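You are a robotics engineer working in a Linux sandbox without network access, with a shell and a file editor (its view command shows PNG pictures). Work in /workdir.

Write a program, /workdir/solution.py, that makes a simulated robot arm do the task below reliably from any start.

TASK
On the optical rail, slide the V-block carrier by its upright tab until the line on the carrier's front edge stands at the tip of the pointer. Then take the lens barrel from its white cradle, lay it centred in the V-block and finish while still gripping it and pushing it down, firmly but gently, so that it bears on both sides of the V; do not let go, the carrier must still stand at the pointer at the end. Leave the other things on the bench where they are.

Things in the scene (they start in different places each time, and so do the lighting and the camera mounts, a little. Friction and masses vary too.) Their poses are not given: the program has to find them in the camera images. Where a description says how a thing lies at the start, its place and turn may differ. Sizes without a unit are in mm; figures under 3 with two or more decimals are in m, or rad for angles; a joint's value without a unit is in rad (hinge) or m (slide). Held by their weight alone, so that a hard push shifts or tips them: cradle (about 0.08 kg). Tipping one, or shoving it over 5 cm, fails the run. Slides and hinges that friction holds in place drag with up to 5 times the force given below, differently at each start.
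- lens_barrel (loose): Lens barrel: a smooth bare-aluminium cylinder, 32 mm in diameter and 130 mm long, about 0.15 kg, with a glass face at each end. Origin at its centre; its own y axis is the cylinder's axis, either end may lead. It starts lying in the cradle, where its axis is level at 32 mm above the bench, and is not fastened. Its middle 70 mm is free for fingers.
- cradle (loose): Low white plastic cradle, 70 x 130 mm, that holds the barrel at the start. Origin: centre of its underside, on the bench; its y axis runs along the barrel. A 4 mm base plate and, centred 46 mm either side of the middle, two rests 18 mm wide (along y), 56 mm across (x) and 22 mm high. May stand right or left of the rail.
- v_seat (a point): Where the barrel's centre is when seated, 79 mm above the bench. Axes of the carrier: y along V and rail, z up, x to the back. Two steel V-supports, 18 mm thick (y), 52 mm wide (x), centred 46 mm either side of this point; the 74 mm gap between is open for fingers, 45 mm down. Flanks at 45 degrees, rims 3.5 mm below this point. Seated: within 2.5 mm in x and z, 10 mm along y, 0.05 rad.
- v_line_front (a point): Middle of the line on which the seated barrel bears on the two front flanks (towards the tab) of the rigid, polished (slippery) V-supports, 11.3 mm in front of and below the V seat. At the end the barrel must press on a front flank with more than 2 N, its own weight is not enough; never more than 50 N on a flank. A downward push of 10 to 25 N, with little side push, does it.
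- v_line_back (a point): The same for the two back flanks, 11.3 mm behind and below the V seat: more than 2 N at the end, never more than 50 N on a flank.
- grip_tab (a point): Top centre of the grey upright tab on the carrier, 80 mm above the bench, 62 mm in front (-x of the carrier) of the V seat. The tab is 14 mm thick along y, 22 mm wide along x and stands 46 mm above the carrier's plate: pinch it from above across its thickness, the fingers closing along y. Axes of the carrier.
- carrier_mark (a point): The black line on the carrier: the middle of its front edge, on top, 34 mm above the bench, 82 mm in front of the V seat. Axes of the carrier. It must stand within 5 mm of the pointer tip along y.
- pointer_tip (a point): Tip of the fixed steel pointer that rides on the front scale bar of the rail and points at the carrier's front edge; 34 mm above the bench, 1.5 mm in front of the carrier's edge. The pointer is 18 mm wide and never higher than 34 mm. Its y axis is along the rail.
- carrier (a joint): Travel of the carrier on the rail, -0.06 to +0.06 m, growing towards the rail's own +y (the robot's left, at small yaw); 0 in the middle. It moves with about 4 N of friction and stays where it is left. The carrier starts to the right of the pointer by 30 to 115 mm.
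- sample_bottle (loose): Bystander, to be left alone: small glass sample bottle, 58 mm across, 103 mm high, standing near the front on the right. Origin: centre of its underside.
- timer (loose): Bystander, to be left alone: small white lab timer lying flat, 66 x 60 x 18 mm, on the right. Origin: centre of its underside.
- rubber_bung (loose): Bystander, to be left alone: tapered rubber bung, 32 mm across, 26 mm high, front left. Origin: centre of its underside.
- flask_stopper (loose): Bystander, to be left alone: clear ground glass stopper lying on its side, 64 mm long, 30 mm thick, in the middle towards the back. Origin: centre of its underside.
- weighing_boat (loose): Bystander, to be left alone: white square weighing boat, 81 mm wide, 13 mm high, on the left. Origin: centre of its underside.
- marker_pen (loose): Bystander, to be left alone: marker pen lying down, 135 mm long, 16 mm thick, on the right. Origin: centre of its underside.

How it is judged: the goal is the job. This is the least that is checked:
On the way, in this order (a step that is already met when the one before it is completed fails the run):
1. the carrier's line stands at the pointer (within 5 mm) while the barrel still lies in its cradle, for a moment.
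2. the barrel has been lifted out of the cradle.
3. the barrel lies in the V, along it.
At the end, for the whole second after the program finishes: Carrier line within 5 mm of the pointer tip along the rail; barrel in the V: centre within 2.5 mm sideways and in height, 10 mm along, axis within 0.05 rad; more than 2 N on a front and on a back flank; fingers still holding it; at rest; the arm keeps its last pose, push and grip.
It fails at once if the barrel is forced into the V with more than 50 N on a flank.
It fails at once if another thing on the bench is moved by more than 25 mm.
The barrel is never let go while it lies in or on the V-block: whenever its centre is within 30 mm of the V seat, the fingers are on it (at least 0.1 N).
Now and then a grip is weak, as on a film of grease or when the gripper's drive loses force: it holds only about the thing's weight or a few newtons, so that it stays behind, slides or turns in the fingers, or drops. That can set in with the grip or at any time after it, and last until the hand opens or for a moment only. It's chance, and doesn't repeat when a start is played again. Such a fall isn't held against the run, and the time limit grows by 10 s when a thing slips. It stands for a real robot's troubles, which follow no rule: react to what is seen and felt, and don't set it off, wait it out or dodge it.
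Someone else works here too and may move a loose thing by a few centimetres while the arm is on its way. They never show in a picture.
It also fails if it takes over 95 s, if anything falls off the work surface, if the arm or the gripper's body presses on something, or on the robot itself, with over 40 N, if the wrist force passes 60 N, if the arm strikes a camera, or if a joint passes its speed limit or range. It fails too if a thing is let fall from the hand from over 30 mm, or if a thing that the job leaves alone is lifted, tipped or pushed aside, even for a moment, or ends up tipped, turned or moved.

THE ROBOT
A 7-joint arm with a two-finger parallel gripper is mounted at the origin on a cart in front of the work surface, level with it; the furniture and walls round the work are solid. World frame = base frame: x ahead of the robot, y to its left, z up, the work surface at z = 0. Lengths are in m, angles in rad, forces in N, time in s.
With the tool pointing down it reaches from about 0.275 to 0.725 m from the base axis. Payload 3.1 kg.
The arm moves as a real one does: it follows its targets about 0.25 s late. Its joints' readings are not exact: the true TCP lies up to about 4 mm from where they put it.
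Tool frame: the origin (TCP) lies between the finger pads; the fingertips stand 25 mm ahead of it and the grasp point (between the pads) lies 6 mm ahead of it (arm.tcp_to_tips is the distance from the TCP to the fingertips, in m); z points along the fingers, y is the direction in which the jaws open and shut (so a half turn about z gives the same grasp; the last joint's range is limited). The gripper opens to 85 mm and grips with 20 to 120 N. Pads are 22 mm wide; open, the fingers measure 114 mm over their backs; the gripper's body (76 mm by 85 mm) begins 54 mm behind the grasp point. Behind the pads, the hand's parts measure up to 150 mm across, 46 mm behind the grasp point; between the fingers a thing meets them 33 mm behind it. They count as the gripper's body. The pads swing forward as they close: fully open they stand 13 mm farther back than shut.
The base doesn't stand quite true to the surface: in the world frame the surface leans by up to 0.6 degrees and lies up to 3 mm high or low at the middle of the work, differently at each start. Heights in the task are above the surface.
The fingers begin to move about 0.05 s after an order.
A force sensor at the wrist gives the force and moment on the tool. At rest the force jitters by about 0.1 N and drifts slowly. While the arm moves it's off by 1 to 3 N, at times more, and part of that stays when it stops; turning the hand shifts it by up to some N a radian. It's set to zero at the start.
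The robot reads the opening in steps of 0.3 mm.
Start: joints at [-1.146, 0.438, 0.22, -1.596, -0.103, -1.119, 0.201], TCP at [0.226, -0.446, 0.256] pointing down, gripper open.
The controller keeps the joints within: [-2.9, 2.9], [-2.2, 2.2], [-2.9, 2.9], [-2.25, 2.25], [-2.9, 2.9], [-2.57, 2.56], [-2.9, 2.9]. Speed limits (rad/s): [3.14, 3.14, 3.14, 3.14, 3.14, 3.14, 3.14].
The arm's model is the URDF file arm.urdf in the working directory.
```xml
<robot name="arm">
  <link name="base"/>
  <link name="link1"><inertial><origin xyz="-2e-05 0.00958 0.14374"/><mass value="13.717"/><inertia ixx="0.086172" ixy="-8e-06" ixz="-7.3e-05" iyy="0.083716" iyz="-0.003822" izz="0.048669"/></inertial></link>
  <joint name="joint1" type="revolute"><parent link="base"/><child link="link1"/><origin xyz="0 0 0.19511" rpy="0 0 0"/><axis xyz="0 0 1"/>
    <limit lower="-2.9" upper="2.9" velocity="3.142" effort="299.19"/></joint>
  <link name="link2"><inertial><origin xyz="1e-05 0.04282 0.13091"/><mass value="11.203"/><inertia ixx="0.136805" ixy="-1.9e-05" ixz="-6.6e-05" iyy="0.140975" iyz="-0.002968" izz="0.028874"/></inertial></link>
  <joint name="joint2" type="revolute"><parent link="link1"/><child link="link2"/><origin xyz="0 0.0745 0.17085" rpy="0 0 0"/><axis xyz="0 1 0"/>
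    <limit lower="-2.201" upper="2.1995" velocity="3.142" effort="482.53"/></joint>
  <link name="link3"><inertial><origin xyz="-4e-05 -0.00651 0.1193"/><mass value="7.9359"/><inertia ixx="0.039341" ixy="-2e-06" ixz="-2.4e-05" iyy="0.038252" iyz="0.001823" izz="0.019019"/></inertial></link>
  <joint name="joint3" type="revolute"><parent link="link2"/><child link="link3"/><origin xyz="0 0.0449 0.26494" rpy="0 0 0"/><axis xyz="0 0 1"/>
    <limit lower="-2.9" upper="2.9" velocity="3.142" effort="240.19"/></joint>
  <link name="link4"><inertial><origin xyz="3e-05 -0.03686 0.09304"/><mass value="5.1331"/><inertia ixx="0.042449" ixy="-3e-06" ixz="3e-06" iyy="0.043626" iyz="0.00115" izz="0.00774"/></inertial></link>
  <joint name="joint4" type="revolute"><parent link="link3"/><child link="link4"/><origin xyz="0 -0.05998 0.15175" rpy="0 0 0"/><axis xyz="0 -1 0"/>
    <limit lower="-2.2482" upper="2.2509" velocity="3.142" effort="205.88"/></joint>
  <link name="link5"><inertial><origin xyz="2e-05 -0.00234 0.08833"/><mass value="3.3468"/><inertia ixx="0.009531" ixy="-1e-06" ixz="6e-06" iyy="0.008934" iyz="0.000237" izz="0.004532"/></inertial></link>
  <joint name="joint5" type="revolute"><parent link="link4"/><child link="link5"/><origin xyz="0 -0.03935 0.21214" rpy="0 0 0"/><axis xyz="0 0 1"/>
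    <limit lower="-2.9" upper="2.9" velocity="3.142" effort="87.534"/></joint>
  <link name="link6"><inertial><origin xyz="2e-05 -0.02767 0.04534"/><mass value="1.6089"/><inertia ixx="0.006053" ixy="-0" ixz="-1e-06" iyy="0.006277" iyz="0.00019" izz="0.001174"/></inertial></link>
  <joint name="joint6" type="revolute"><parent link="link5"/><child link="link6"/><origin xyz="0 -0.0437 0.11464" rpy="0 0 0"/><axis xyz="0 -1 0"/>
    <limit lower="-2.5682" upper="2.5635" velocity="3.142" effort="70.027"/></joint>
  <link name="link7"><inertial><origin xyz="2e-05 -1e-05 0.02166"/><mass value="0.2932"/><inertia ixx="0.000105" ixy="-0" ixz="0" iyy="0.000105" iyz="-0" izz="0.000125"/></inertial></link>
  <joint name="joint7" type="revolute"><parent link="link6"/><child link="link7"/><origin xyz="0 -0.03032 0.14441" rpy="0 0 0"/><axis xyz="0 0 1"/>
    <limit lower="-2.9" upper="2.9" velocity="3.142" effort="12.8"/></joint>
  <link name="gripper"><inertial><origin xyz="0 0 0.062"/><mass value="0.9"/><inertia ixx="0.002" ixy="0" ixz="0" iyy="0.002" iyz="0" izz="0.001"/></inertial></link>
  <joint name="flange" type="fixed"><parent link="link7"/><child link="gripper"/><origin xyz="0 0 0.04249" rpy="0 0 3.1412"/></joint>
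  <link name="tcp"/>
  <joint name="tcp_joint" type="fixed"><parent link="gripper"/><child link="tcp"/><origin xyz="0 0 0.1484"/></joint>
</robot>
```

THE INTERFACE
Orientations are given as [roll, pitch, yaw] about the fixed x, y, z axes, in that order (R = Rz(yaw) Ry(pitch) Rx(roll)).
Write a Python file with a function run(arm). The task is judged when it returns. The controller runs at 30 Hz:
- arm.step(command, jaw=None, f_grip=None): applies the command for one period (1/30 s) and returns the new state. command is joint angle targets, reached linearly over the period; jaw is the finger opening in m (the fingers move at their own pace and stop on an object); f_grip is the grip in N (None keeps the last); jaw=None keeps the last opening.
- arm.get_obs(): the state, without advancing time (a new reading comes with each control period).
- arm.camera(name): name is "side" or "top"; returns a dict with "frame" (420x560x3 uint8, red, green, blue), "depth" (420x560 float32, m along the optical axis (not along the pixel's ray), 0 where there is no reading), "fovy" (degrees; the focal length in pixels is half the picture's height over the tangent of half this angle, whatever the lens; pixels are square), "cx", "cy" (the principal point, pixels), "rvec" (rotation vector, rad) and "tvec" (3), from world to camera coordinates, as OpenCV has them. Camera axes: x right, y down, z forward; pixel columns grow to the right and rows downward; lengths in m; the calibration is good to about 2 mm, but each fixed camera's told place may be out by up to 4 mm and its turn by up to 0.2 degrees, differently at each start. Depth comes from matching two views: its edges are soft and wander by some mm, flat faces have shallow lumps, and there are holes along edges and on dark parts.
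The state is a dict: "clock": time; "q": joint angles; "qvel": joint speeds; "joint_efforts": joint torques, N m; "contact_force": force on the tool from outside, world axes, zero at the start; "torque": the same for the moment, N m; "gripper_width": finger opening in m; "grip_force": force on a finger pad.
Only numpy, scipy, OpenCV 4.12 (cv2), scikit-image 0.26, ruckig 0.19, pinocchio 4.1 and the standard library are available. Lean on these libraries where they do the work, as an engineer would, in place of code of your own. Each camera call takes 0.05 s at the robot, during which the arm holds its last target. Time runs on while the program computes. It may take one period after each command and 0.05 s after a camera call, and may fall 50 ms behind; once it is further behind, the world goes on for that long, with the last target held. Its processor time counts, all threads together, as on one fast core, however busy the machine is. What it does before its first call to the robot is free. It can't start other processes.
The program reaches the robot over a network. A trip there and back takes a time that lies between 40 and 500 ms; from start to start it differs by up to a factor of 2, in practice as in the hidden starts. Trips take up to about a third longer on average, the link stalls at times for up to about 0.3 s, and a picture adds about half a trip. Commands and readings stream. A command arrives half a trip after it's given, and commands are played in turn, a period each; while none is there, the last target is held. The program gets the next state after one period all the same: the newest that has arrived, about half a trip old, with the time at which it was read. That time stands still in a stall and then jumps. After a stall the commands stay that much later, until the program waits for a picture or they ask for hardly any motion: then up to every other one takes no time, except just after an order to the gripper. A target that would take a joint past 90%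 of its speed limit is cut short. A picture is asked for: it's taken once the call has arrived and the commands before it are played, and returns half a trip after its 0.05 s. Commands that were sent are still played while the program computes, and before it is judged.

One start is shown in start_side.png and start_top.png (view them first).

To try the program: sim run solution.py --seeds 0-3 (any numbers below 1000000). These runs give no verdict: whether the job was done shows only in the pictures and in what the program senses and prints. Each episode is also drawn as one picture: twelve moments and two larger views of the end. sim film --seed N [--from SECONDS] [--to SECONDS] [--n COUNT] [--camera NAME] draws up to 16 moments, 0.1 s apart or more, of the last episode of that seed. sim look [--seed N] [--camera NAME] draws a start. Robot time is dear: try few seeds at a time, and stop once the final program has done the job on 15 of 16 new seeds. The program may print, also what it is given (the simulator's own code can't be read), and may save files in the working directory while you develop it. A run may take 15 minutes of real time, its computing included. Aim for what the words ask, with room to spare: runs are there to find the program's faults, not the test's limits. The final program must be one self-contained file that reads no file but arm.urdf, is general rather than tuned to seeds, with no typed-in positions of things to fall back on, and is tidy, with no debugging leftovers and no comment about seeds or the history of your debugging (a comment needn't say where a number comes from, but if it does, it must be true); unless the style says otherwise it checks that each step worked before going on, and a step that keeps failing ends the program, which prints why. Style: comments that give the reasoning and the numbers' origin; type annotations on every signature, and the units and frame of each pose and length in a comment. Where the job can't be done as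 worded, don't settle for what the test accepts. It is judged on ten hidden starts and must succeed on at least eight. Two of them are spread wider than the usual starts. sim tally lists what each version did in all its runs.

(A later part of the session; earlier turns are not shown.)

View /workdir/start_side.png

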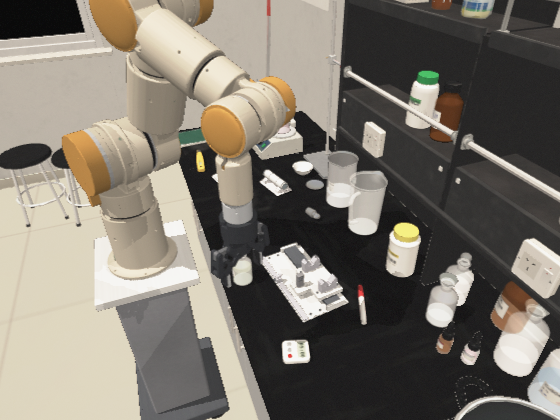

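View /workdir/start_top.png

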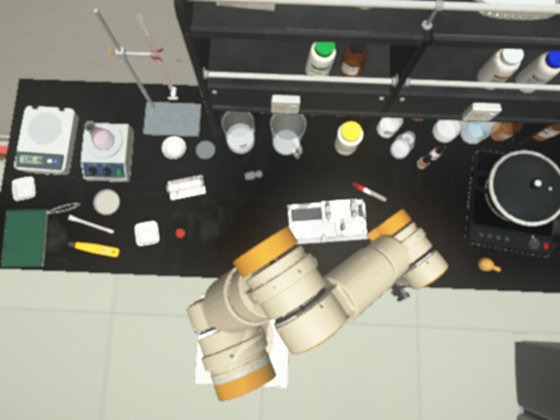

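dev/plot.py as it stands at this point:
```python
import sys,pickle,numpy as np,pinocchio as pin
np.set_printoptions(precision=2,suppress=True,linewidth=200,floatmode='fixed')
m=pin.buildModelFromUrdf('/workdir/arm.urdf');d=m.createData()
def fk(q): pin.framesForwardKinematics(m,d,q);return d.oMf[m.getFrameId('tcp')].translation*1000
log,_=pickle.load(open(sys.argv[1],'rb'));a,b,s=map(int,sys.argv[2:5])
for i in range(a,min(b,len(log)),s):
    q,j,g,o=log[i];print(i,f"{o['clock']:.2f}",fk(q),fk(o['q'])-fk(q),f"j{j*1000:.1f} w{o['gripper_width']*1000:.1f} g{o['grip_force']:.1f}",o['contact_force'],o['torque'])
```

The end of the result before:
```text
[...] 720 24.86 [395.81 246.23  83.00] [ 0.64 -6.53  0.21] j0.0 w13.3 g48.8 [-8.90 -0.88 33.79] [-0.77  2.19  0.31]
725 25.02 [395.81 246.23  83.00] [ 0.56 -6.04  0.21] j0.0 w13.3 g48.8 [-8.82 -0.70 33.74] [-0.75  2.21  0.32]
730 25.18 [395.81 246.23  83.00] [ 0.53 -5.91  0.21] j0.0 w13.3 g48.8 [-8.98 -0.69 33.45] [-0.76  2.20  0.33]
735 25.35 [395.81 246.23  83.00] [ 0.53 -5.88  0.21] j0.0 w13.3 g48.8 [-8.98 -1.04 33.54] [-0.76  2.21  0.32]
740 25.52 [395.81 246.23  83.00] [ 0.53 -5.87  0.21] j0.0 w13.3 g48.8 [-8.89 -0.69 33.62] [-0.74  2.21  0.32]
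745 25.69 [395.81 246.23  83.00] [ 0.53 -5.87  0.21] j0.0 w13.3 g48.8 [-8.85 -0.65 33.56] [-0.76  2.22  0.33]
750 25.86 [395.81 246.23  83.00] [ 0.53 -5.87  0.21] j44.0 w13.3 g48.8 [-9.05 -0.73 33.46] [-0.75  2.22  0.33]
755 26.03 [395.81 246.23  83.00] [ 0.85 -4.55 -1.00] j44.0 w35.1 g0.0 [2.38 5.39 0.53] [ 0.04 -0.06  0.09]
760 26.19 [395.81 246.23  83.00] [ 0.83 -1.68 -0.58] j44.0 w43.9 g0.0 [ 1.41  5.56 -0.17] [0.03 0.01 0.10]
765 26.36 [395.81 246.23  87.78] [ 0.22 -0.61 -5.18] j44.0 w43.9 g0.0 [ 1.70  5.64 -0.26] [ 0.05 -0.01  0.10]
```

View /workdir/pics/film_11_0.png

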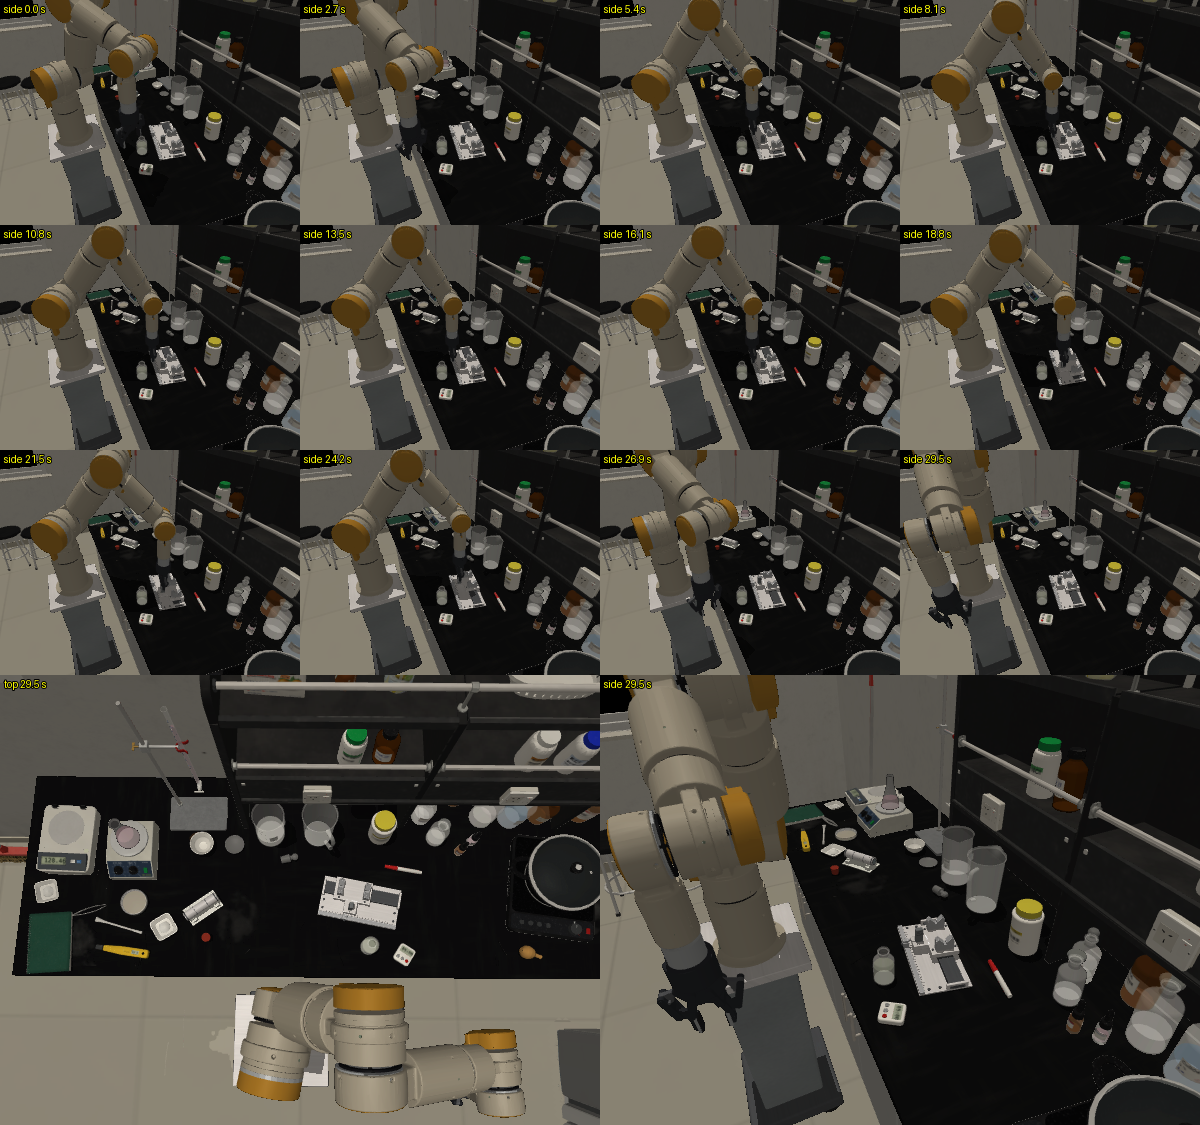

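```bash
cd /workdir; cat > dev/pj.py <<'E'
import sys,pickle,numpy as np
np.set_printoptions(precision=2,suppress=True,linewidth=220,floatmode='fixed')
log,_=pickle.load(open(sys.argv[1],'rb'));a,b,s=map(int,sys.argv[2:5])
q0=log[a][3]['q'];e0=np.mean([l[3]['joint_efforts'] for l in log[a-4:a+1]],0)
for i in range(a,min(b,len(log)),s):
    q,j,g,o=log[i];print(i,(q-q0)*1000,(o['q']-q0)*1000,(o['joint_efforts']-e0).round(1),o['contact_force'].round(1))
E
python dev/pj.py data/r3604211.pkl 236 410 6; python dev/pj.py data/r3604211.pkl 588 740 4; echo; python dev/pj.py data/r8650808.pkl 266 350 3;python dev/plot.py data/r8650808.pkl 150 240 3
```

```text
236 [ 0.02 -0.00  0.15 -0.02  0.00  0.00 -0.00] [0.00 0.00 0.00 0.00 0.00 0.00 0.00] [ 0.00  0.00  0.10 -0.00  0.00  0.00 -0.00] [-6.40 -1.70 -0.20]
242 [ 0.02 -0.00  0.15 -0.02  0.00  0.00 -0.00] [ 0.00 -0.00  0.00 -0.00 -0.00 -0.00  0.00] [ 0.00  0.00  0.10 -0.00  0.00 -0.00  0.00] [-6.20 -1.70 -0.10]
248 [ 0.02 -0.00  0.15 -0.02  0.00  0.00 -0.00] [ 0.56 -0.24  0.93 -0.29  0.77 -0.30 -0.35] [-0.00  0.00  0.10 -0.00 -0.00 -0.00 -0.00] [-6.70  6.50  7.30]
254 [ 0.02 -0.00  0.15 -0.02  0.00  0.00 -0.00] [ 0.77 -0.35  1.11 -0.37  1.11 -0.41 -0.42] [ 0.00  0.00  0.10 -0.00  0.00 -0.00  0.00] [-6.80  9.90 10.70]
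260 [ 0.02 -0.00  0.15 -0.02  0.00  0.00 -0.00] [ 0.80 -0.35  1.10 -0.36  1.07 -0.43 -0.41] [-0.00  0.00  0.10 -0.00 -0.00  0.00 -0.00] [-6.90  9.70 11.00]
266 [ 0.42 -0.08  0.15 -0.23 -0.04  0.13  0.47] [ 0.81 -0.34  1.10 -0.36  1.07 -0.43 -0.41] [-0.00  0.00  0.10 -0.00 -0.00 -0.00  0.00] [-6.60  9.40 10.60]
272 [ 5.23 -0.93  0.15 -2.66 -0.59  1.68  6.11] [ 0.79 -0.41  1.09 -0.58  0.97 -0.15 -0.36] [ 4.20 -1.00  0.10  1.00 -0.10  0.20  0.20] [-5.80  8.70 10.80]
278 [ 5.29 -0.94  0.15 -2.69 -0.60  1.70  6.18] [ 0.68 -0.30  1.00 -1.55  0.73  1.57  3.09] [18.00 -4.80  0.10  0.20 -0.50 -0.40  0.10] [-4.50  6.80  7.40]
284 [ 5.29 -0.94  0.15 -2.69 -0.60  1.70  6.18] [ 0.64 -0.38  0.94 -2.10  0.63  2.41  5.13] [21.70 -6.10  0.10 -0.40 -0.70 -0.50  0.10] [-4.20  5.90  7.90]
290 [ 5.29 -0.94  0.15 -2.69 -0.60  1.70  6.18] [ 0.61 -0.31  0.92 -2.28  0.60  2.76  5.67] [22.40 -6.30  0.10 -0.40 -0.70 -0.60  0.10] [-3.90  5.60  6.70]
296 [ 5.29 -0.94  0.15 -2.69 -0.60  1.70  6.18] [ 0.60 -0.31  0.92 -2.29  0.59  2.79  5.77] [22.50 -6.40  0.10 -0.50 -0.70 -0.60  0.00] [-4.10  5.30  6.60]
302 [ 5.29 -0.94  0.15 -2.69 -0.60  1.70  6.18] [ 0.61 -0.31  0.92 -2.30  0.58  2.80  5.80] [22.50 -6.40  0.10 -0.50 -0.80 -0.60  0.00] [-3.80  5.50  6.70]
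308 [ 5.29 -0.94  0.15 -2.69 -0.60  1.70  6.18] [ 0.61 -0.31  0.92 -2.30  0.59  2.80  5.80] [22.50 -6.40  0.10 -0.50 -0.70 -0.60  0.10] [-4.00  5.50  6.70]
314 [ 5.29 -0.94  0.15 -2.69 -0.60  1.70  6.18] [ 0.61 -0.31  0.92 -2.30  0.59  2.79  5.80] [22.50 -6.40  0.10 -0.50 -0.70 -0.60  0.10] [-3.80  5.40  6.50]
320 [ 5.29 -0.94  0.15 -2.69 -0.60  1.70  6.18] [ 0.62 -0.31  0.92 -2.30  0.59  2.79  5.80] [22.50 -6.40  0.10 -0.50 -0.70 -0.60  0.10] [-3.90  5.30  6.70]
326 [ 5.29 -0.94  0.15 -2.69 -0.60  1.70  6.18] [ 2.14 -0.95  2.39 -3.12  1.89  2.41  5.26] [21.10 -6.30  0.10  0.90 -0.70 -0.60  0.10] [-4.10 20.20 27.10]
332 [ 5.29 -0.94  0.15 -2.69 -0.60  1.70  6.18] [ 2.18 -0.94  2.38 -3.04  1.89  2.27  5.27] [21.10 -6.30  0.10  0.80 -0.80 -0.60  0.10] [-4.40 19.90 23.20]
338 [ 5.29 -0.94  0.15 -2.69 -0.60  1.70  6.18] [ 2.11 -0.94  2.42 -3.04  1.96  2.29  5.25] [21.10 -6.40  0.10  0.80 -0.80 -0.60  0.10] [-4.10 20.90 24.10]
344 [ 5.29 -0.94  0.15 -2.69 -0.60  1.70  6.18] [ 2.08 -0.95  2.43 -3.04  1.99  2.29  5.24] [21.10 -6.30  0.10  0.80 -0.70 -0.60  0.10] [-4.10 21.20 24.00]
350 [ 5.36 -0.95  0.15 -2.73 -0.61  1.73  6.27] [ 2.08 -0.95  2.43 -3.04  1.99  2.29  5.24] [21.10 -6.40  0.10  0.80 -0.70 -0.60  0.00] [-4.20 21.50 24.20]
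356 [ 6.30 -1.12  0.15 -3.20 -0.71  2.03  7.37] [ 2.08 -0.95  2.42 -3.04  1.99  2.29  5.24] [21.90 -6.50  0.10  0.60 -0.80 -0.60  0.10] [-4.00 21.20 24.30]
362 [ 6.31 -1.12  0.15 -3.20 -0.72  2.03  7.38] [ 2.08 -0.95  2.43 -3.04  1.98  2.28  5.56] [24.60 -7.30  0.10 -0.20 -0.80 -0.40  0.20] [-4.00 21.10 24.30]
368 [ 6.31 -1.12  0.15 -3.20 -0.72  2.03  7.38] [ 2.09 -0.95  2.43 -3.05  1.96  2.28  5.86] [25.30 -7.50  0.10 -0.60 -0.90 -0.30  0.20] [-4.10 21.30 24.40]
374 [ 6.31 -1.12  0.15 -3.20 -0.72  2.03  7.38] [ 2.08 -0.95  2.43 -3.05  1.97  2.28  5.87] [25.40 -7.60  0.10 -0.70 -0.90 -0.30  0.20] [-4.10 21.20 24.30]
380 [ 6.31 -1.12  0.15 -3.20 -0.72  2.03  7.38] [ 2.09 -0.94  2.43 -3.04  1.97  2.29  5.87] [25.40 -7.60  0.10 -0.70 -0.90 -0.30  0.20] [-4.20 21.30 24.10]
386 [ 5.07 -0.90  0.15 -2.58 -0.58  1.64  5.93] [ 2.08 -0.94  2.43 -3.04  1.97  2.28  5.87] [25.40 -7.60  0.10 -0.70 -0.90 -0.30  0.20] [-4.00 21.10 24.00]
392 [ 4.26 -0.76  0.15 -2.18 -0.48  1.37  4.98] [ 2.09 -0.95  2.43 -3.04  1.97  2.29  5.87] [20.50 -6.30  0.10  0.60 -0.80 -0.50 -0.10] [-4.00 21.20 24.10]
398 [ 4.26 -0.76  0.15 -2.18 -0.48  1.37  4.98] [ 2.09 -0.95  2.43 -3.04  1.97  2.28  5.87] [17.40 -5.40  0.10  1.90 -0.60 -0.80 -0.50] [-4.10 21.30 24.20]
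404 [ 4.26 -0.76  0.15 -2.18 -0.48  1.37  4.98] [ 2.08 -0.95  2.42 -3.05  1.97  2.29  5.87] [16.80 -5.20  0.10  2.20 -0.60 -0.90 -0.70] [-4.10 21.10 24.40]
588 [ 0.00  0.00  0.22  0.00 -0.00  0.01 -0.00] [0.00 0.00 0.00 0.00 0.00 0.00 0.00] [ 0.00 -0.00  0.20 -0.00 -0.00 -0.00 -0.00] [-6.30 -1.60  0.20]
592 [ 0.00  0.00  0.22  0.00 -0.00  0.01 -0.00] [ 0.00  0.00 -0.00  0.01 -0.01 -0.00  0.00] [ 0.00 -0.00  0.60 -0.00 -0.00  0.00  0.00] [-6.10 -1.50 -0.10]
596 [ 0.00  0.00  0.22  0.00 -0.00  0.01 -0.00] [-0.13 -0.09  0.07  0.02 -0.25 -0.10 -0.67] [-0.00  0.00 -0.20 -0.00  0.00  0.00  0.10] [-7.00 -3.40  1.50]
600 [ 0.00  0.00  0.22  0.00 -0.00  0.01 -0.00] [-0.15 -0.19  0.11  0.10 -0.21 -0.31 -0.79] [ 0.00 -0.00  0.10 -0.00 -0.00 -0.00  0.30] [-7.70 -2.50  2.20]
604 [ 0.00  0.00  0.22  0.00 -0.00  0.01 -0.00] [-0.11 -0.19  0.09  0.10 -0.26 -0.32 -0.50] [-0.00  0.00  0.30 -0.00  0.00  0.00  0.20] [-7.70 -2.40  3.70]
608 [ 0.00  0.00  0.22  0.00 -0.00  0.01 -0.00] [-0.12 -0.19  0.09  0.09 -0.27 -0.31 -0.50] [-0.00  0.00  0.30 -0.00 -0.00  0.00  0.20] [-7.80 -2.50  3.70]
612 [ 0.02 -0.00  0.22 -0.02 -0.00  0.02  0.02] [-0.13 -0.19  0.10  0.09 -0.26 -0.31 -0.51] [-0.00  0.00  0.30  0.00  0.00 -0.00  0.20] [-7.90 -2.50  3.70]
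616 [ 0.50 -0.20  0.22 -0.48 -0.02  0.28  0.58] [-0.12 -0.19  0.10  0.09 -0.26 -0.31 -0.50] [ 0.10 -0.00  0.30 -0.00  0.00  0.00  0.20] [-7.80 -2.60  3.40]
620 [ 2.15 -0.87  0.22 -2.05 -0.07  1.18  2.50] [-0.12 -0.19  0.09  0.09 -0.27 -0.31 -0.48] [ 1.30 -0.40  0.40 -0.60  0.10  0.20  0.30] [-7.70 -2.40  3.90]
624 [ 5.44 -2.20  0.22 -5.16 -0.17  2.96  6.33] [-0.12 -0.25  0.11 -0.09 -0.36 -0.11  0.34] [ 6.60 -2.70  0.60 -1.10  0.20  0.70  0.20] [-7.00 -2.80  4.30]
628 [ 10.67  -4.28   0.22 -10.03  -0.34   5.74  12.40] [-0.10 -0.62  0.03 -1.13 -0.60  1.26  1.72] [17.20 -8.80  0.70 -2.40  0.40  0.20  0.30] [-7.00 -3.00  9.80]
632 [ 17.93  -7.09   0.22 -16.62  -0.56   9.51  20.81] [-0.00 -1.14  0.07 -2.70 -1.55  3.11  4.43] [ 34.40 -19.30   0.70  -4.60   1.20   0.00   0.40] [-5.90 -2.10 18.60]
636 [ 27.17 -10.56   0.22 -24.76  -0.85  14.17  31.46] [ 1.85 -1.75 -0.89 -5.19 -4.19  6.08  9.49] [ 37.50 -34.70   0.70  -7.80   3.20  -0.20   0.50] [-7.70 -9.10 27.00]
640 [ 38.20 -14.53   0.22 -34.10  -1.18  19.52  44.11] [ 6.50 -3.24 -1.73 -9.61 -7.04  9.47 17.04] [ 42.30 -37.00   0.60 -10.30   4.70  -0.10   0.50] [ -9.50 -14.20  32.70]
644 [ 50.72 -18.85   0.22 -44.25  -1.56  25.34  58.39] [  9.02  -4.24  -1.62 -11.86  -6.98  10.53  19.93] [ 40.90 -35.80   0.70  -9.80   4.60   0.00   0.50] [ -9.80 -13.40  31.80]
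648 [ 64.33 -23.30   0.22 -54.73  -1.95  31.36  73.83] [ 24.48 -10.12  -1.52 -25.33  -6.90  17.47  37.02] [ 35.50 -32.40   0.70  -7.60   4.10   0.10   0.40] [ -9.90 -12.30  33.10]
652 [ 78.57 -27.70   0.22 -65.11  -2.36  37.33  89.88] [ 29.26 -11.84  -1.70 -29.36  -6.96  19.77  42.49] [ 40.30 -34.90   0.70  -9.50   3.90   0.20   0.50] [-10.30 -13.50  33.00]
656 [ 92.89 -31.89   0.22 -74.99  -2.76  43.01 105.93] [ 36.50 -14.44  -1.80 -35.59  -7.79  23.34  51.79] [ 42.20 -35.20   0.70  -9.80   4.60   0.40   0.50] [-11.20 -14.00  33.80]
660 [106.77 -35.72   0.22 -84.03  -3.13  48.22 121.39] [ 47.73 -18.29  -1.81 -44.49  -8.03  28.01  64.48] [ 41.00 -33.80   0.70  -9.30   4.50   0.60   0.50] [-11.10 -13.90  34.20]
664 [119.68 -39.08   0.22 -91.99  -3.47  52.81 135.69] [ 60.91 -22.55  -1.85 -54.40  -8.36  33.16  79.25] [ 40.50 -33.00   0.70  -8.90   4.50   0.80   0.50] [-11.90 -13.10  35.90]
668 [131.12 -41.92   0.22 -98.70  -3.76  56.68 148.31] [ 74.82 -26.84  -1.89 -64.35  -8.70  38.37  94.79] [ 40.10 -32.20   0.80  -8.60   4.50   1.00   0.50] [-12.30 -13.50  36.20]
672 [ 140.72  -44.19    0.22 -104.07   -4.00   59.78  158.86] [ 88.70 -30.91  -1.93 -73.79  -9.02  43.32 110.24] [ 39.80 -31.40   0.80  -8.30   4.40   1.20   0.50] [-13.40 -12.70  36.60]
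676 [ 148.22  -45.89    0.22 -108.12   -4.18   62.12  167.07] [101.98 -34.59  -1.96 -82.36  -9.33  47.81 124.92] [ 39.40 -30.70   0.80  -8.10   4.40   1.40   0.50] [-13.30 -12.70  37.80]
680 [ 149.76  -46.24    0.22 -108.93   -4.22   62.59  168.75] [114.11 -37.80  -1.99 -89.81  -9.58  51.71 138.28] [ 39.10 -30.10   0.80  -7.90   4.40   1.60   0.50] [-13.60 -12.30  38.60]
684 [ 149.76  -46.24    0.22 -108.93   -4.22   62.59  168.75] [124.66 -40.47  -2.02 -96.01  -9.79  54.95 149.84] [ 38.70 -29.50   0.80  -7.80   4.30   1.70   0.50] [-13.20 -12.70  39.30]
688 [ 149.76  -46.24    0.22 -108.93   -4.22   62.59  168.75] [ 133.18  -42.54   -1.98 -100.80   -9.92   57.41  159.00] [ 36.90 -28.60   0.80  -7.20   4.30   1.80   0.40] [-14.40 -12.60  40.20]
692 [ 149.76  -46.24    0.22 -108.93   -4.22   62.59  168.75] [ 136.93  -43.43   -2.00 -102.85   -9.95   58.49  162.96] [ 37.10 -28.60   0.80  -7.30   4.30   1.90   0.40] [-13.70 -12.30  39.90]
696 [ 149.76  -46.24    0.22 -108.93   -4.22   62.59  168.75] [ 139.21  -43.97   -2.04 -104.15  -10.05   59.23  165.57] [ 38.60 -29.00   0.80  -7.70   4.30   1.90   0.50] [-14.00 -12.70  40.10]
700 [ 149.76  -46.24    0.22 -108.93   -4.22   62.59  168.75] [ 139.59  -44.08   -2.05 -104.38  -10.08   59.38  166.06] [ 38.80 -29.10   0.80  -7.80   4.30   1.90   0.50] [-14.00 -12.50  40.10]
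704 [ 149.76  -46.24    0.22 -108.93   -4.22   62.59  168.75] [ 139.59  -44.08   -2.05 -104.38  -10.08   59.38  166.06] [ 38.80 -29.10   0.80  -7.80   4.30   1.90   0.50] [-14.00 -12.50  40.10]
708 [ 149.76  -46.24    0.22 -108.93   -4.22   62.59  168.75] [ 139.93  -44.17   -2.06 -104.61  -10.11   59.54  166.57] [ 39.10 -29.20   0.80  -7.80   4.30   1.90   0.50] [-14.00 -12.50  40.10]
712 [ 149.76  -46.24    0.22 -108.93   -4.22   62.59  168.75] [ 139.95  -44.17   -2.05 -104.62  -10.11   59.54  166.60] [ 39.10 -29.10   0.80  -7.80   4.30   1.90   0.50] [-13.90 -12.80  40.40]
716 [ 149.76  -46.24    0.22 -108.93   -4.22   62.59  168.75] [ 142.59  -42.02    1.23 -109.54   -7.33   63.26  170.29] [ 30.60 -35.40  -3.70   3.00   4.90  -0.50  -0.20] [-6.60 -0.60  0.20]
720 [ 149.76  -46.24    0.22 -108.93   -4.22   62.59  168.75] [ 145.16  -41.48    1.30 -109.81   -7.31   63.29  170.29] [ 32.20 -51.20  -4.30   0.70   7.10  -0.90  -0.50] [-7.00 -1.30 -0.40]
724 [ 149.78  -47.48    0.22 -108.49   -3.45   60.99  168.11] [ 147.79  -42.83    1.21 -109.69   -6.18   63.32  170.29] [ 32.00 -52.80  -6.00   0.70   7.00  -1.30  -0.80] [-6.80 -1.10 -0.30]
728 [150.11 -70.87   0.22 -99.62  10.59  30.24 156.56] [ 149.14  -44.71    1.16 -109.60   -5.33   63.33  170.29] [ 32.10 -49.70  -7.70   0.80   7.30  -1.70  -1.20] [-6.30 -1.80 -0.30]
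732 [ 150.59 -124.47    0.22  -74.02   39.95  -45.82  132.41] [ 149.57  -46.61    1.17 -109.71   -3.81   63.31  168.70] [ 32.70 -60.90  -9.40   5.80   7.70  -6.20  -1.20] [-6.60 -1.90 -0.40]
736 [ 150.80 -183.56    0.22  -34.89   68.38 -140.98  109.00] [ 149.79  -59.72    1.16 -108.90    5.27   43.75  161.09] [ 33.10 -77.20 -11.10  25.80   7.90  -7.40  -1.20] [-7.20 -1.50 -0.80]

266 [-0.00  0.00  0.12  0.00 -0.00 -0.01  0.00] [0.00 0.00 0.00 0.00 0.00 0.00 0.00] [-0.00  0.00  0.10  0.00  0.00 -0.00  0.00] [1.60 5.50 0.10]
269 [-0.00  0.00  0.12  0.00 -0.00 -0.01  0.00] [ 0.00  0.00  0.00  0.00 -0.00 -0.01  0.00] [0.00 0.00 0.30 0.00 0.00 0.00 0.00] [1.30 5.70 0.20]
272 [-0.00  0.00  0.12  0.00 -0.00 -0.01  0.00] [ 0.00 -0.00 -0.00  0.00 -0.00 -0.01  0.00] [-0.00 -0.00  0.40  0.00 -0.00  0.00 -0.00] [1.40 5.70 0.30]
275 [-0.00  0.00  0.12  0.00 -0.00 -0.01  0.00] [-0.13 -0.06 -0.30 -0.05 -0.17 -0.38 -0.09] [ 0.00  0.00  0.70 -0.00 -0.00  0.00  0.00] [2.50 3.30 0.80]
278 [-0.00  0.00  0.12  0.00 -0.00 -0.01  0.00] [-0.41 -0.13 -0.88 -0.18 -0.71 -1.06 -0.08] [-0.00  0.00  1.60 -0.00  0.70 -0.00 -0.00] [4.00 0.20 3.70]
281 [-0.00  0.00  0.12  0.00 -0.00 -0.01  0.00] [-0.73 -0.16 -1.00 -0.28 -1.00 -1.38 -0.07] [ 2.90  0.00  1.70 -0.00  0.80 -0.00 -0.00] [ 3.60 -1.10  5.70]
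284 [-0.00  0.00  0.12  0.00 -0.00 -0.01  0.00] [-0.94 -0.20 -0.90 -0.31 -0.91 -1.32 -0.05] [ 2.50  0.00  1.70 -0.00  0.70  0.00  0.00] [ 2.90 -0.30  5.30]
287 [-0.00  0.00  0.12  0.00 -0.00 -0.01  0.00] [-0.95 -0.19 -0.89 -0.31 -0.91 -1.33 -0.04] [ 2.30  0.00  1.70 -0.00  0.70 -0.00 -0.00] [ 2.90 -0.30  5.90]
290 [-0.00  0.00  0.12  0.00 -0.00 -0.01  0.00] [-0.96 -0.19 -0.88 -0.31 -0.90 -1.33 -0.04] [ 2.30  0.00  1.70 -0.00  0.70 -0.00 -0.00] [ 3.00 -0.40  5.50]
293 [-0.00  0.00  0.12  0.00 -0.00 -0.01  0.00] [-0.96 -0.19 -0.89 -0.31 -0.90 -1.33 -0.04] [ 2.30  0.00  1.70 -0.00  0.70 -0.00 -0.00] [ 2.80 -0.30  5.70]
296 [-1.72 -0.39  0.12 -1.23 -0.47  0.80 -1.12] [-0.96 -0.19 -0.89 -0.31 -0.91 -1.33 -0.05] [ 2.30  0.00  1.70 -0.00  0.70 -0.00  0.00] [ 2.80 -0.40  5.50]
299 [-6.47 -1.46  0.12 -4.59 -1.75  3.03 -4.25] [-0.96 -0.19 -0.89 -0.31 -0.90 -1.33 -0.04] [ 1.90 -0.10  1.70 -0.10  0.70  0.00 -0.00] [ 2.60 -0.30  5.60]
302 [-8.20 -1.85  0.12 -5.80 -2.21  3.83 -5.39] [-1.15 -0.25 -0.79 -0.56 -0.97 -1.01 -0.10] [ 0.20 -2.40  1.70  0.10  0.40  0.40 -0.20] [3.60 0.50 5.00]
305 [-8.20 -1.85  0.12 -5.80 -2.21  3.83 -5.39] [-2.72  0.00 -0.07 -1.74 -0.66  0.85 -0.02] [-0.50 -7.50  2.10 -0.70 -0.30  0.20 -0.90] [1.90 5.10 0.70]
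308 [-8.20 -1.85  0.12 -5.80 -2.21  3.83 -5.39] [-5.04 -0.01 -0.05 -3.66 -1.28  2.65 -1.55] [  0.40 -13.00   2.20   0.20   0.10  -0.00  -1.20] [ 1.70  5.70 -0.10]
311 [-8.20 -1.85  0.12 -5.80 -2.21  3.83 -5.39] [-6.74 -0.01 -0.01 -4.85 -1.82  3.19 -3.14] [  0.80 -18.10   2.40   0.30  -0.00   0.00  -1.20] [1.50 5.60 0.00]
314 [-8.20 -1.85  0.12 -5.80 -2.21  3.83 -5.39] [-7.53  0.00 -0.01 -5.30 -2.02  3.56 -4.09] [  0.50 -23.20   2.60  -0.00   0.00   0.00  -1.20] [1.80 5.50 0.10]
317 [-8.20 -1.85  0.12 -5.80 -2.21  3.83 -5.39] [-7.83 -0.01 -0.01 -5.52 -2.13  3.73 -4.63] [  0.10 -28.20   2.80  -0.10   0.00  -0.00  -1.20] [ 1.80  5.70 -0.10]
320 [-8.20 -1.85  0.12 -5.80 -2.21  3.83 -5.39] [-7.97 -0.02  0.00 -5.67 -2.18  3.79 -4.96] [  0.00 -33.60   3.00  -0.10   0.00  -0.00  -1.20] [1.70 5.40 0.10]
323 [-8.20 -1.85  0.12 -5.80 -2.21  3.83 -5.39] [-8.05 -0.02 -0.00 -5.73 -2.19  3.82 -5.11] [  0.00 -38.30   3.10  -0.10   0.00  -0.00  -1.20] [ 1.60  5.50 -0.10]
326 [-8.20 -1.85  0.12 -5.80 -2.21  3.83 -5.39] [-8.11 -0.01  0.00 -5.75 -2.21  3.83 -5.22] [  0.00 -43.30   3.30  -0.10   0.00   0.00  -1.20] [1.60 5.50 0.20]
329 [-8.20 -1.85  0.12 -5.80 -2.21  3.83 -5.39] [-8.14 -0.01  0.01 -5.78 -2.21  3.83 -5.28] [  0.00 -48.40   3.40  -0.10   0.00  -0.00  -1.20] [ 1.70  5.50 -0.00]
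332 [-8.20 -1.85  0.12 -5.80 -2.21  3.83 -5.39] [-8.16 -0.01 -0.00 -5.79 -2.21  3.83 -5.32] [  0.00 -53.40   3.60  -0.10   0.00   0.00  -1.20] [1.60 5.50 0.10]
335 [-8.20 -1.85  0.12 -5.80 -2.21  3.83 -5.39] [-8.18 -0.01  0.00 -5.79 -2.21  3.84 -5.34] [  0.00 -56.80   3.80  -0.10   0.00  -0.00  -1.20] [ 1.70  5.40 -0.10]
338 [-8.20 -1.85  0.12 -5.80 -2.21  3.83 -5.39] [-8.20 -0.88 -0.02 -5.81 -2.22  3.84 -5.36] [  0.00 -52.50   3.90  -0.00   0.00   0.00  -1.20] [ 2.00  5.50 -0.00]
341 [-8.20 -1.85  0.12 -5.80 -2.21  3.83 -5.39] [-8.20 -1.50 -0.01 -5.84 -2.21  3.82 -5.37] [  0.00 -52.40   4.10  -0.00   0.00  -0.00  -1.20] [1.60 5.60 0.30]
344 [-8.20 -1.85  0.12 -5.80 -2.21  3.83 -5.39] [-8.18 -1.70  0.01 -5.84 -2.21  3.82 -5.37] [  0.00 -52.90   4.30  -0.00   0.00   0.00  -1.20] [1.70 5.70 0.10]
347 [-8.20 -1.85  0.12 -5.80 -2.21  3.83 -5.39] [-8.25 -1.92 -0.15 -5.80 -2.42  3.16 -5.90] [  0.00 -51.60   4.60   0.00   0.10   0.00  -1.10] [1.10 3.20 4.10]
150 5.85 [356.68 243.51  66.00] [ 0.59  0.05 12.37] j44.0 w43.9 g0.0 [ 1.39  5.71 -0.98] [0.04 0.02 0.10]
153 5.96 [356.68 243.51  66.00] [0.50 0.47 5.84] j44.0 w43.9 g0.0 [ 1.13  5.60 -0.63] [ 0.04 -0.00  0.10]
156 6.05 [356.68 243.51  66.00] [0.63 0.80 3.45] j44.0 w43.9 g0.0 [1.78 5.53 0.20] [0.04 0.00 0.09]
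159 6.16 [356.68 243.51  66.00] [0.53 0.83 1.96] j44.0 w43.9 g0.0 [ 1.85  5.72 -0.16] [ 0.04 -0.01  0.09]
162 6.25 [356.68 243.51  66.00] [0.34 0.74 1.20] j44.0 w43.9 g0.0 [1.41 5.97 0.25] [0.04 0.01 0.10]
165 6.35 [356.68 243.51  66.00] [0.16 0.63 0.69] j44.0 w43.9 g0.0 [ 1.30  5.53 -0.21] [ 0.04 -0.00  0.10]
168 6.46 [356.68 243.51  66.00] [0.02 0.54 0.36] j44.0 w43.9 g0.0 [1.13 5.76 0.13] [0.03 0.00 0.11]
171 6.56 [356.68 243.51  66.00] [-0.06  0.47  0.20] j44.0 w43.9 g0.0 [1.65 5.50 0.09] [0.03 0.01 0.10]
174 6.66 [356.68 243.51  66.00] [-0.12  0.44  0.10] j44.0 w43.9 g0.0 [1.38 5.67 0.03] [0.04 0.00 0.10]
177 6.76 [356.68 243.51  66.00] [-0.15  0.41  0.05] j44.0 w43.9 g0.0 [1.49 5.84 0.22] [0.04 0.01 0.10]
180 6.86 [356.68 243.51  65.98] [-0.17  0.39  0.04] j44.0 w43.9 g0.0 [1.58 5.99 0.10] [0.04 0.02 0.10]
183 6.96 [356.68 243.51  65.69] [-0.19  0.39  0.31] j44.0 w43.9 g0.0 [1.46 5.94 0.11] [0.04 0.01 0.09]
186 7.06 [356.68 243.51  64.88] [-0.19  0.38  1.10] j44.0 w43.9 g0.0 [1.50 5.86 0.06] [ 0.03 -0.01  0.10]
189 7.16 [356.68 243.51  63.44] [-0.17  0.40  2.47] j44.0 w43.9 g0.0 [ 1.55  5.83 -0.16] [0.04 0.00 0.10]
192 7.26 [356.68 243.51  61.38] [-0.15  0.43  4.19] j44.0 w43.9 g0.0 [1.45 5.59 0.07] [0.03 0.01 0.09]
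195 7.35 [356.68 243.51  58.83] [-0.15  0.47  6.05] j44.0 w43.9 g0.0 [1.13 5.36 0.26] [0.04 0.01 0.10]
198 7.45 [356.68 243.51  55.98] [-0.19  0.52  7.62] j44.0 w43.9 g0.0 [1.68 5.65 0.43] [0.03 0.01 0.09]
201 7.56 [356.68 243.51  53.05] [-0.25  0.58  8.53] j44.0 w43.9 g0.0 [1.36 5.44 0.02] [ 0.03 -0.00  0.09]
204 7.66 [356.68 243.51  50.27] [-0.34  0.65  8.96] j44.0 w43.9 g0.0 [1.01 5.24 0.54] [ 0.04 -0.01  0.10]
207 7.76 [356.68 243.51  47.87] [-0.44  0.75  8.71] j44.0 w43.9 g0.0 [1.65 4.92 0.64] [0.02 0.01 0.10]
210 7.86 [356.68 243.51  46.01] [-0.55  0.86  7.80] j44.0 w43.9 g0.0 [ 1.41  5.68 -0.11] [ 0.03 -0.01  0.10]
213 7.96 [356.68 243.51  44.78] [-0.44  0.68  6.38] j44.0 w43.9 g0.0 [1.86 5.76 0.11] [ 0.02 -0.01  0.09]
216 8.05 [356.68 243.51  44.16] [-0.32  0.44  4.81] j44.0 w43.9 g0.0 [ 1.21  6.18 -0.20] [0.04 0.00 0.10]
219 8.16 [356.68 243.51  44.00] [-0.20  0.27  2.90] j44.0 w43.9 g0.0 [ 1.97  5.80 -0.04] [0.04 0.00 0.10]
222 8.26 [356.68 243.51  44.00] [-0.15  0.22  1.56] j44.0 w43.9 g0.0 [ 1.38  5.55 -0.04] [ 0.05 -0.00  0.10]
225 8.36 [356.68 243.51  44.00] [-0.01 -0.02  0.80] j44.0 w43.9 g0.0 [ 1.57  5.37 -0.05] [ 0.03 -0.01  0.10]
228 8.46 [356.68 243.51  44.00] [ 0.05 -0.05  0.42] j44.0 w43.9 g0.0 [1.39 5.64 0.16] [0.03 0.00 0.10]
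231 8.56 [356.68 243.51  44.00] [ 0.08 -0.02  0.25] j44.0 w43.9 g0.0 [1.40 5.44 0.02] [0.04 0.00 0.08]
234 8.66 [356.68 243.51  44.00] [ 0.08 -0.02  0.15] j44.0 w43.9 g0.0 [1.33 5.59 0.05] [ 0.03 -0.00  0.10]
237 8.76 [356.68 243.51  44.00] [ 0.07 -0.02  0.09] j42.5 w43.9 g0.0 [1.49 5.70 0.32] [0.05 0.00 0.09]
```

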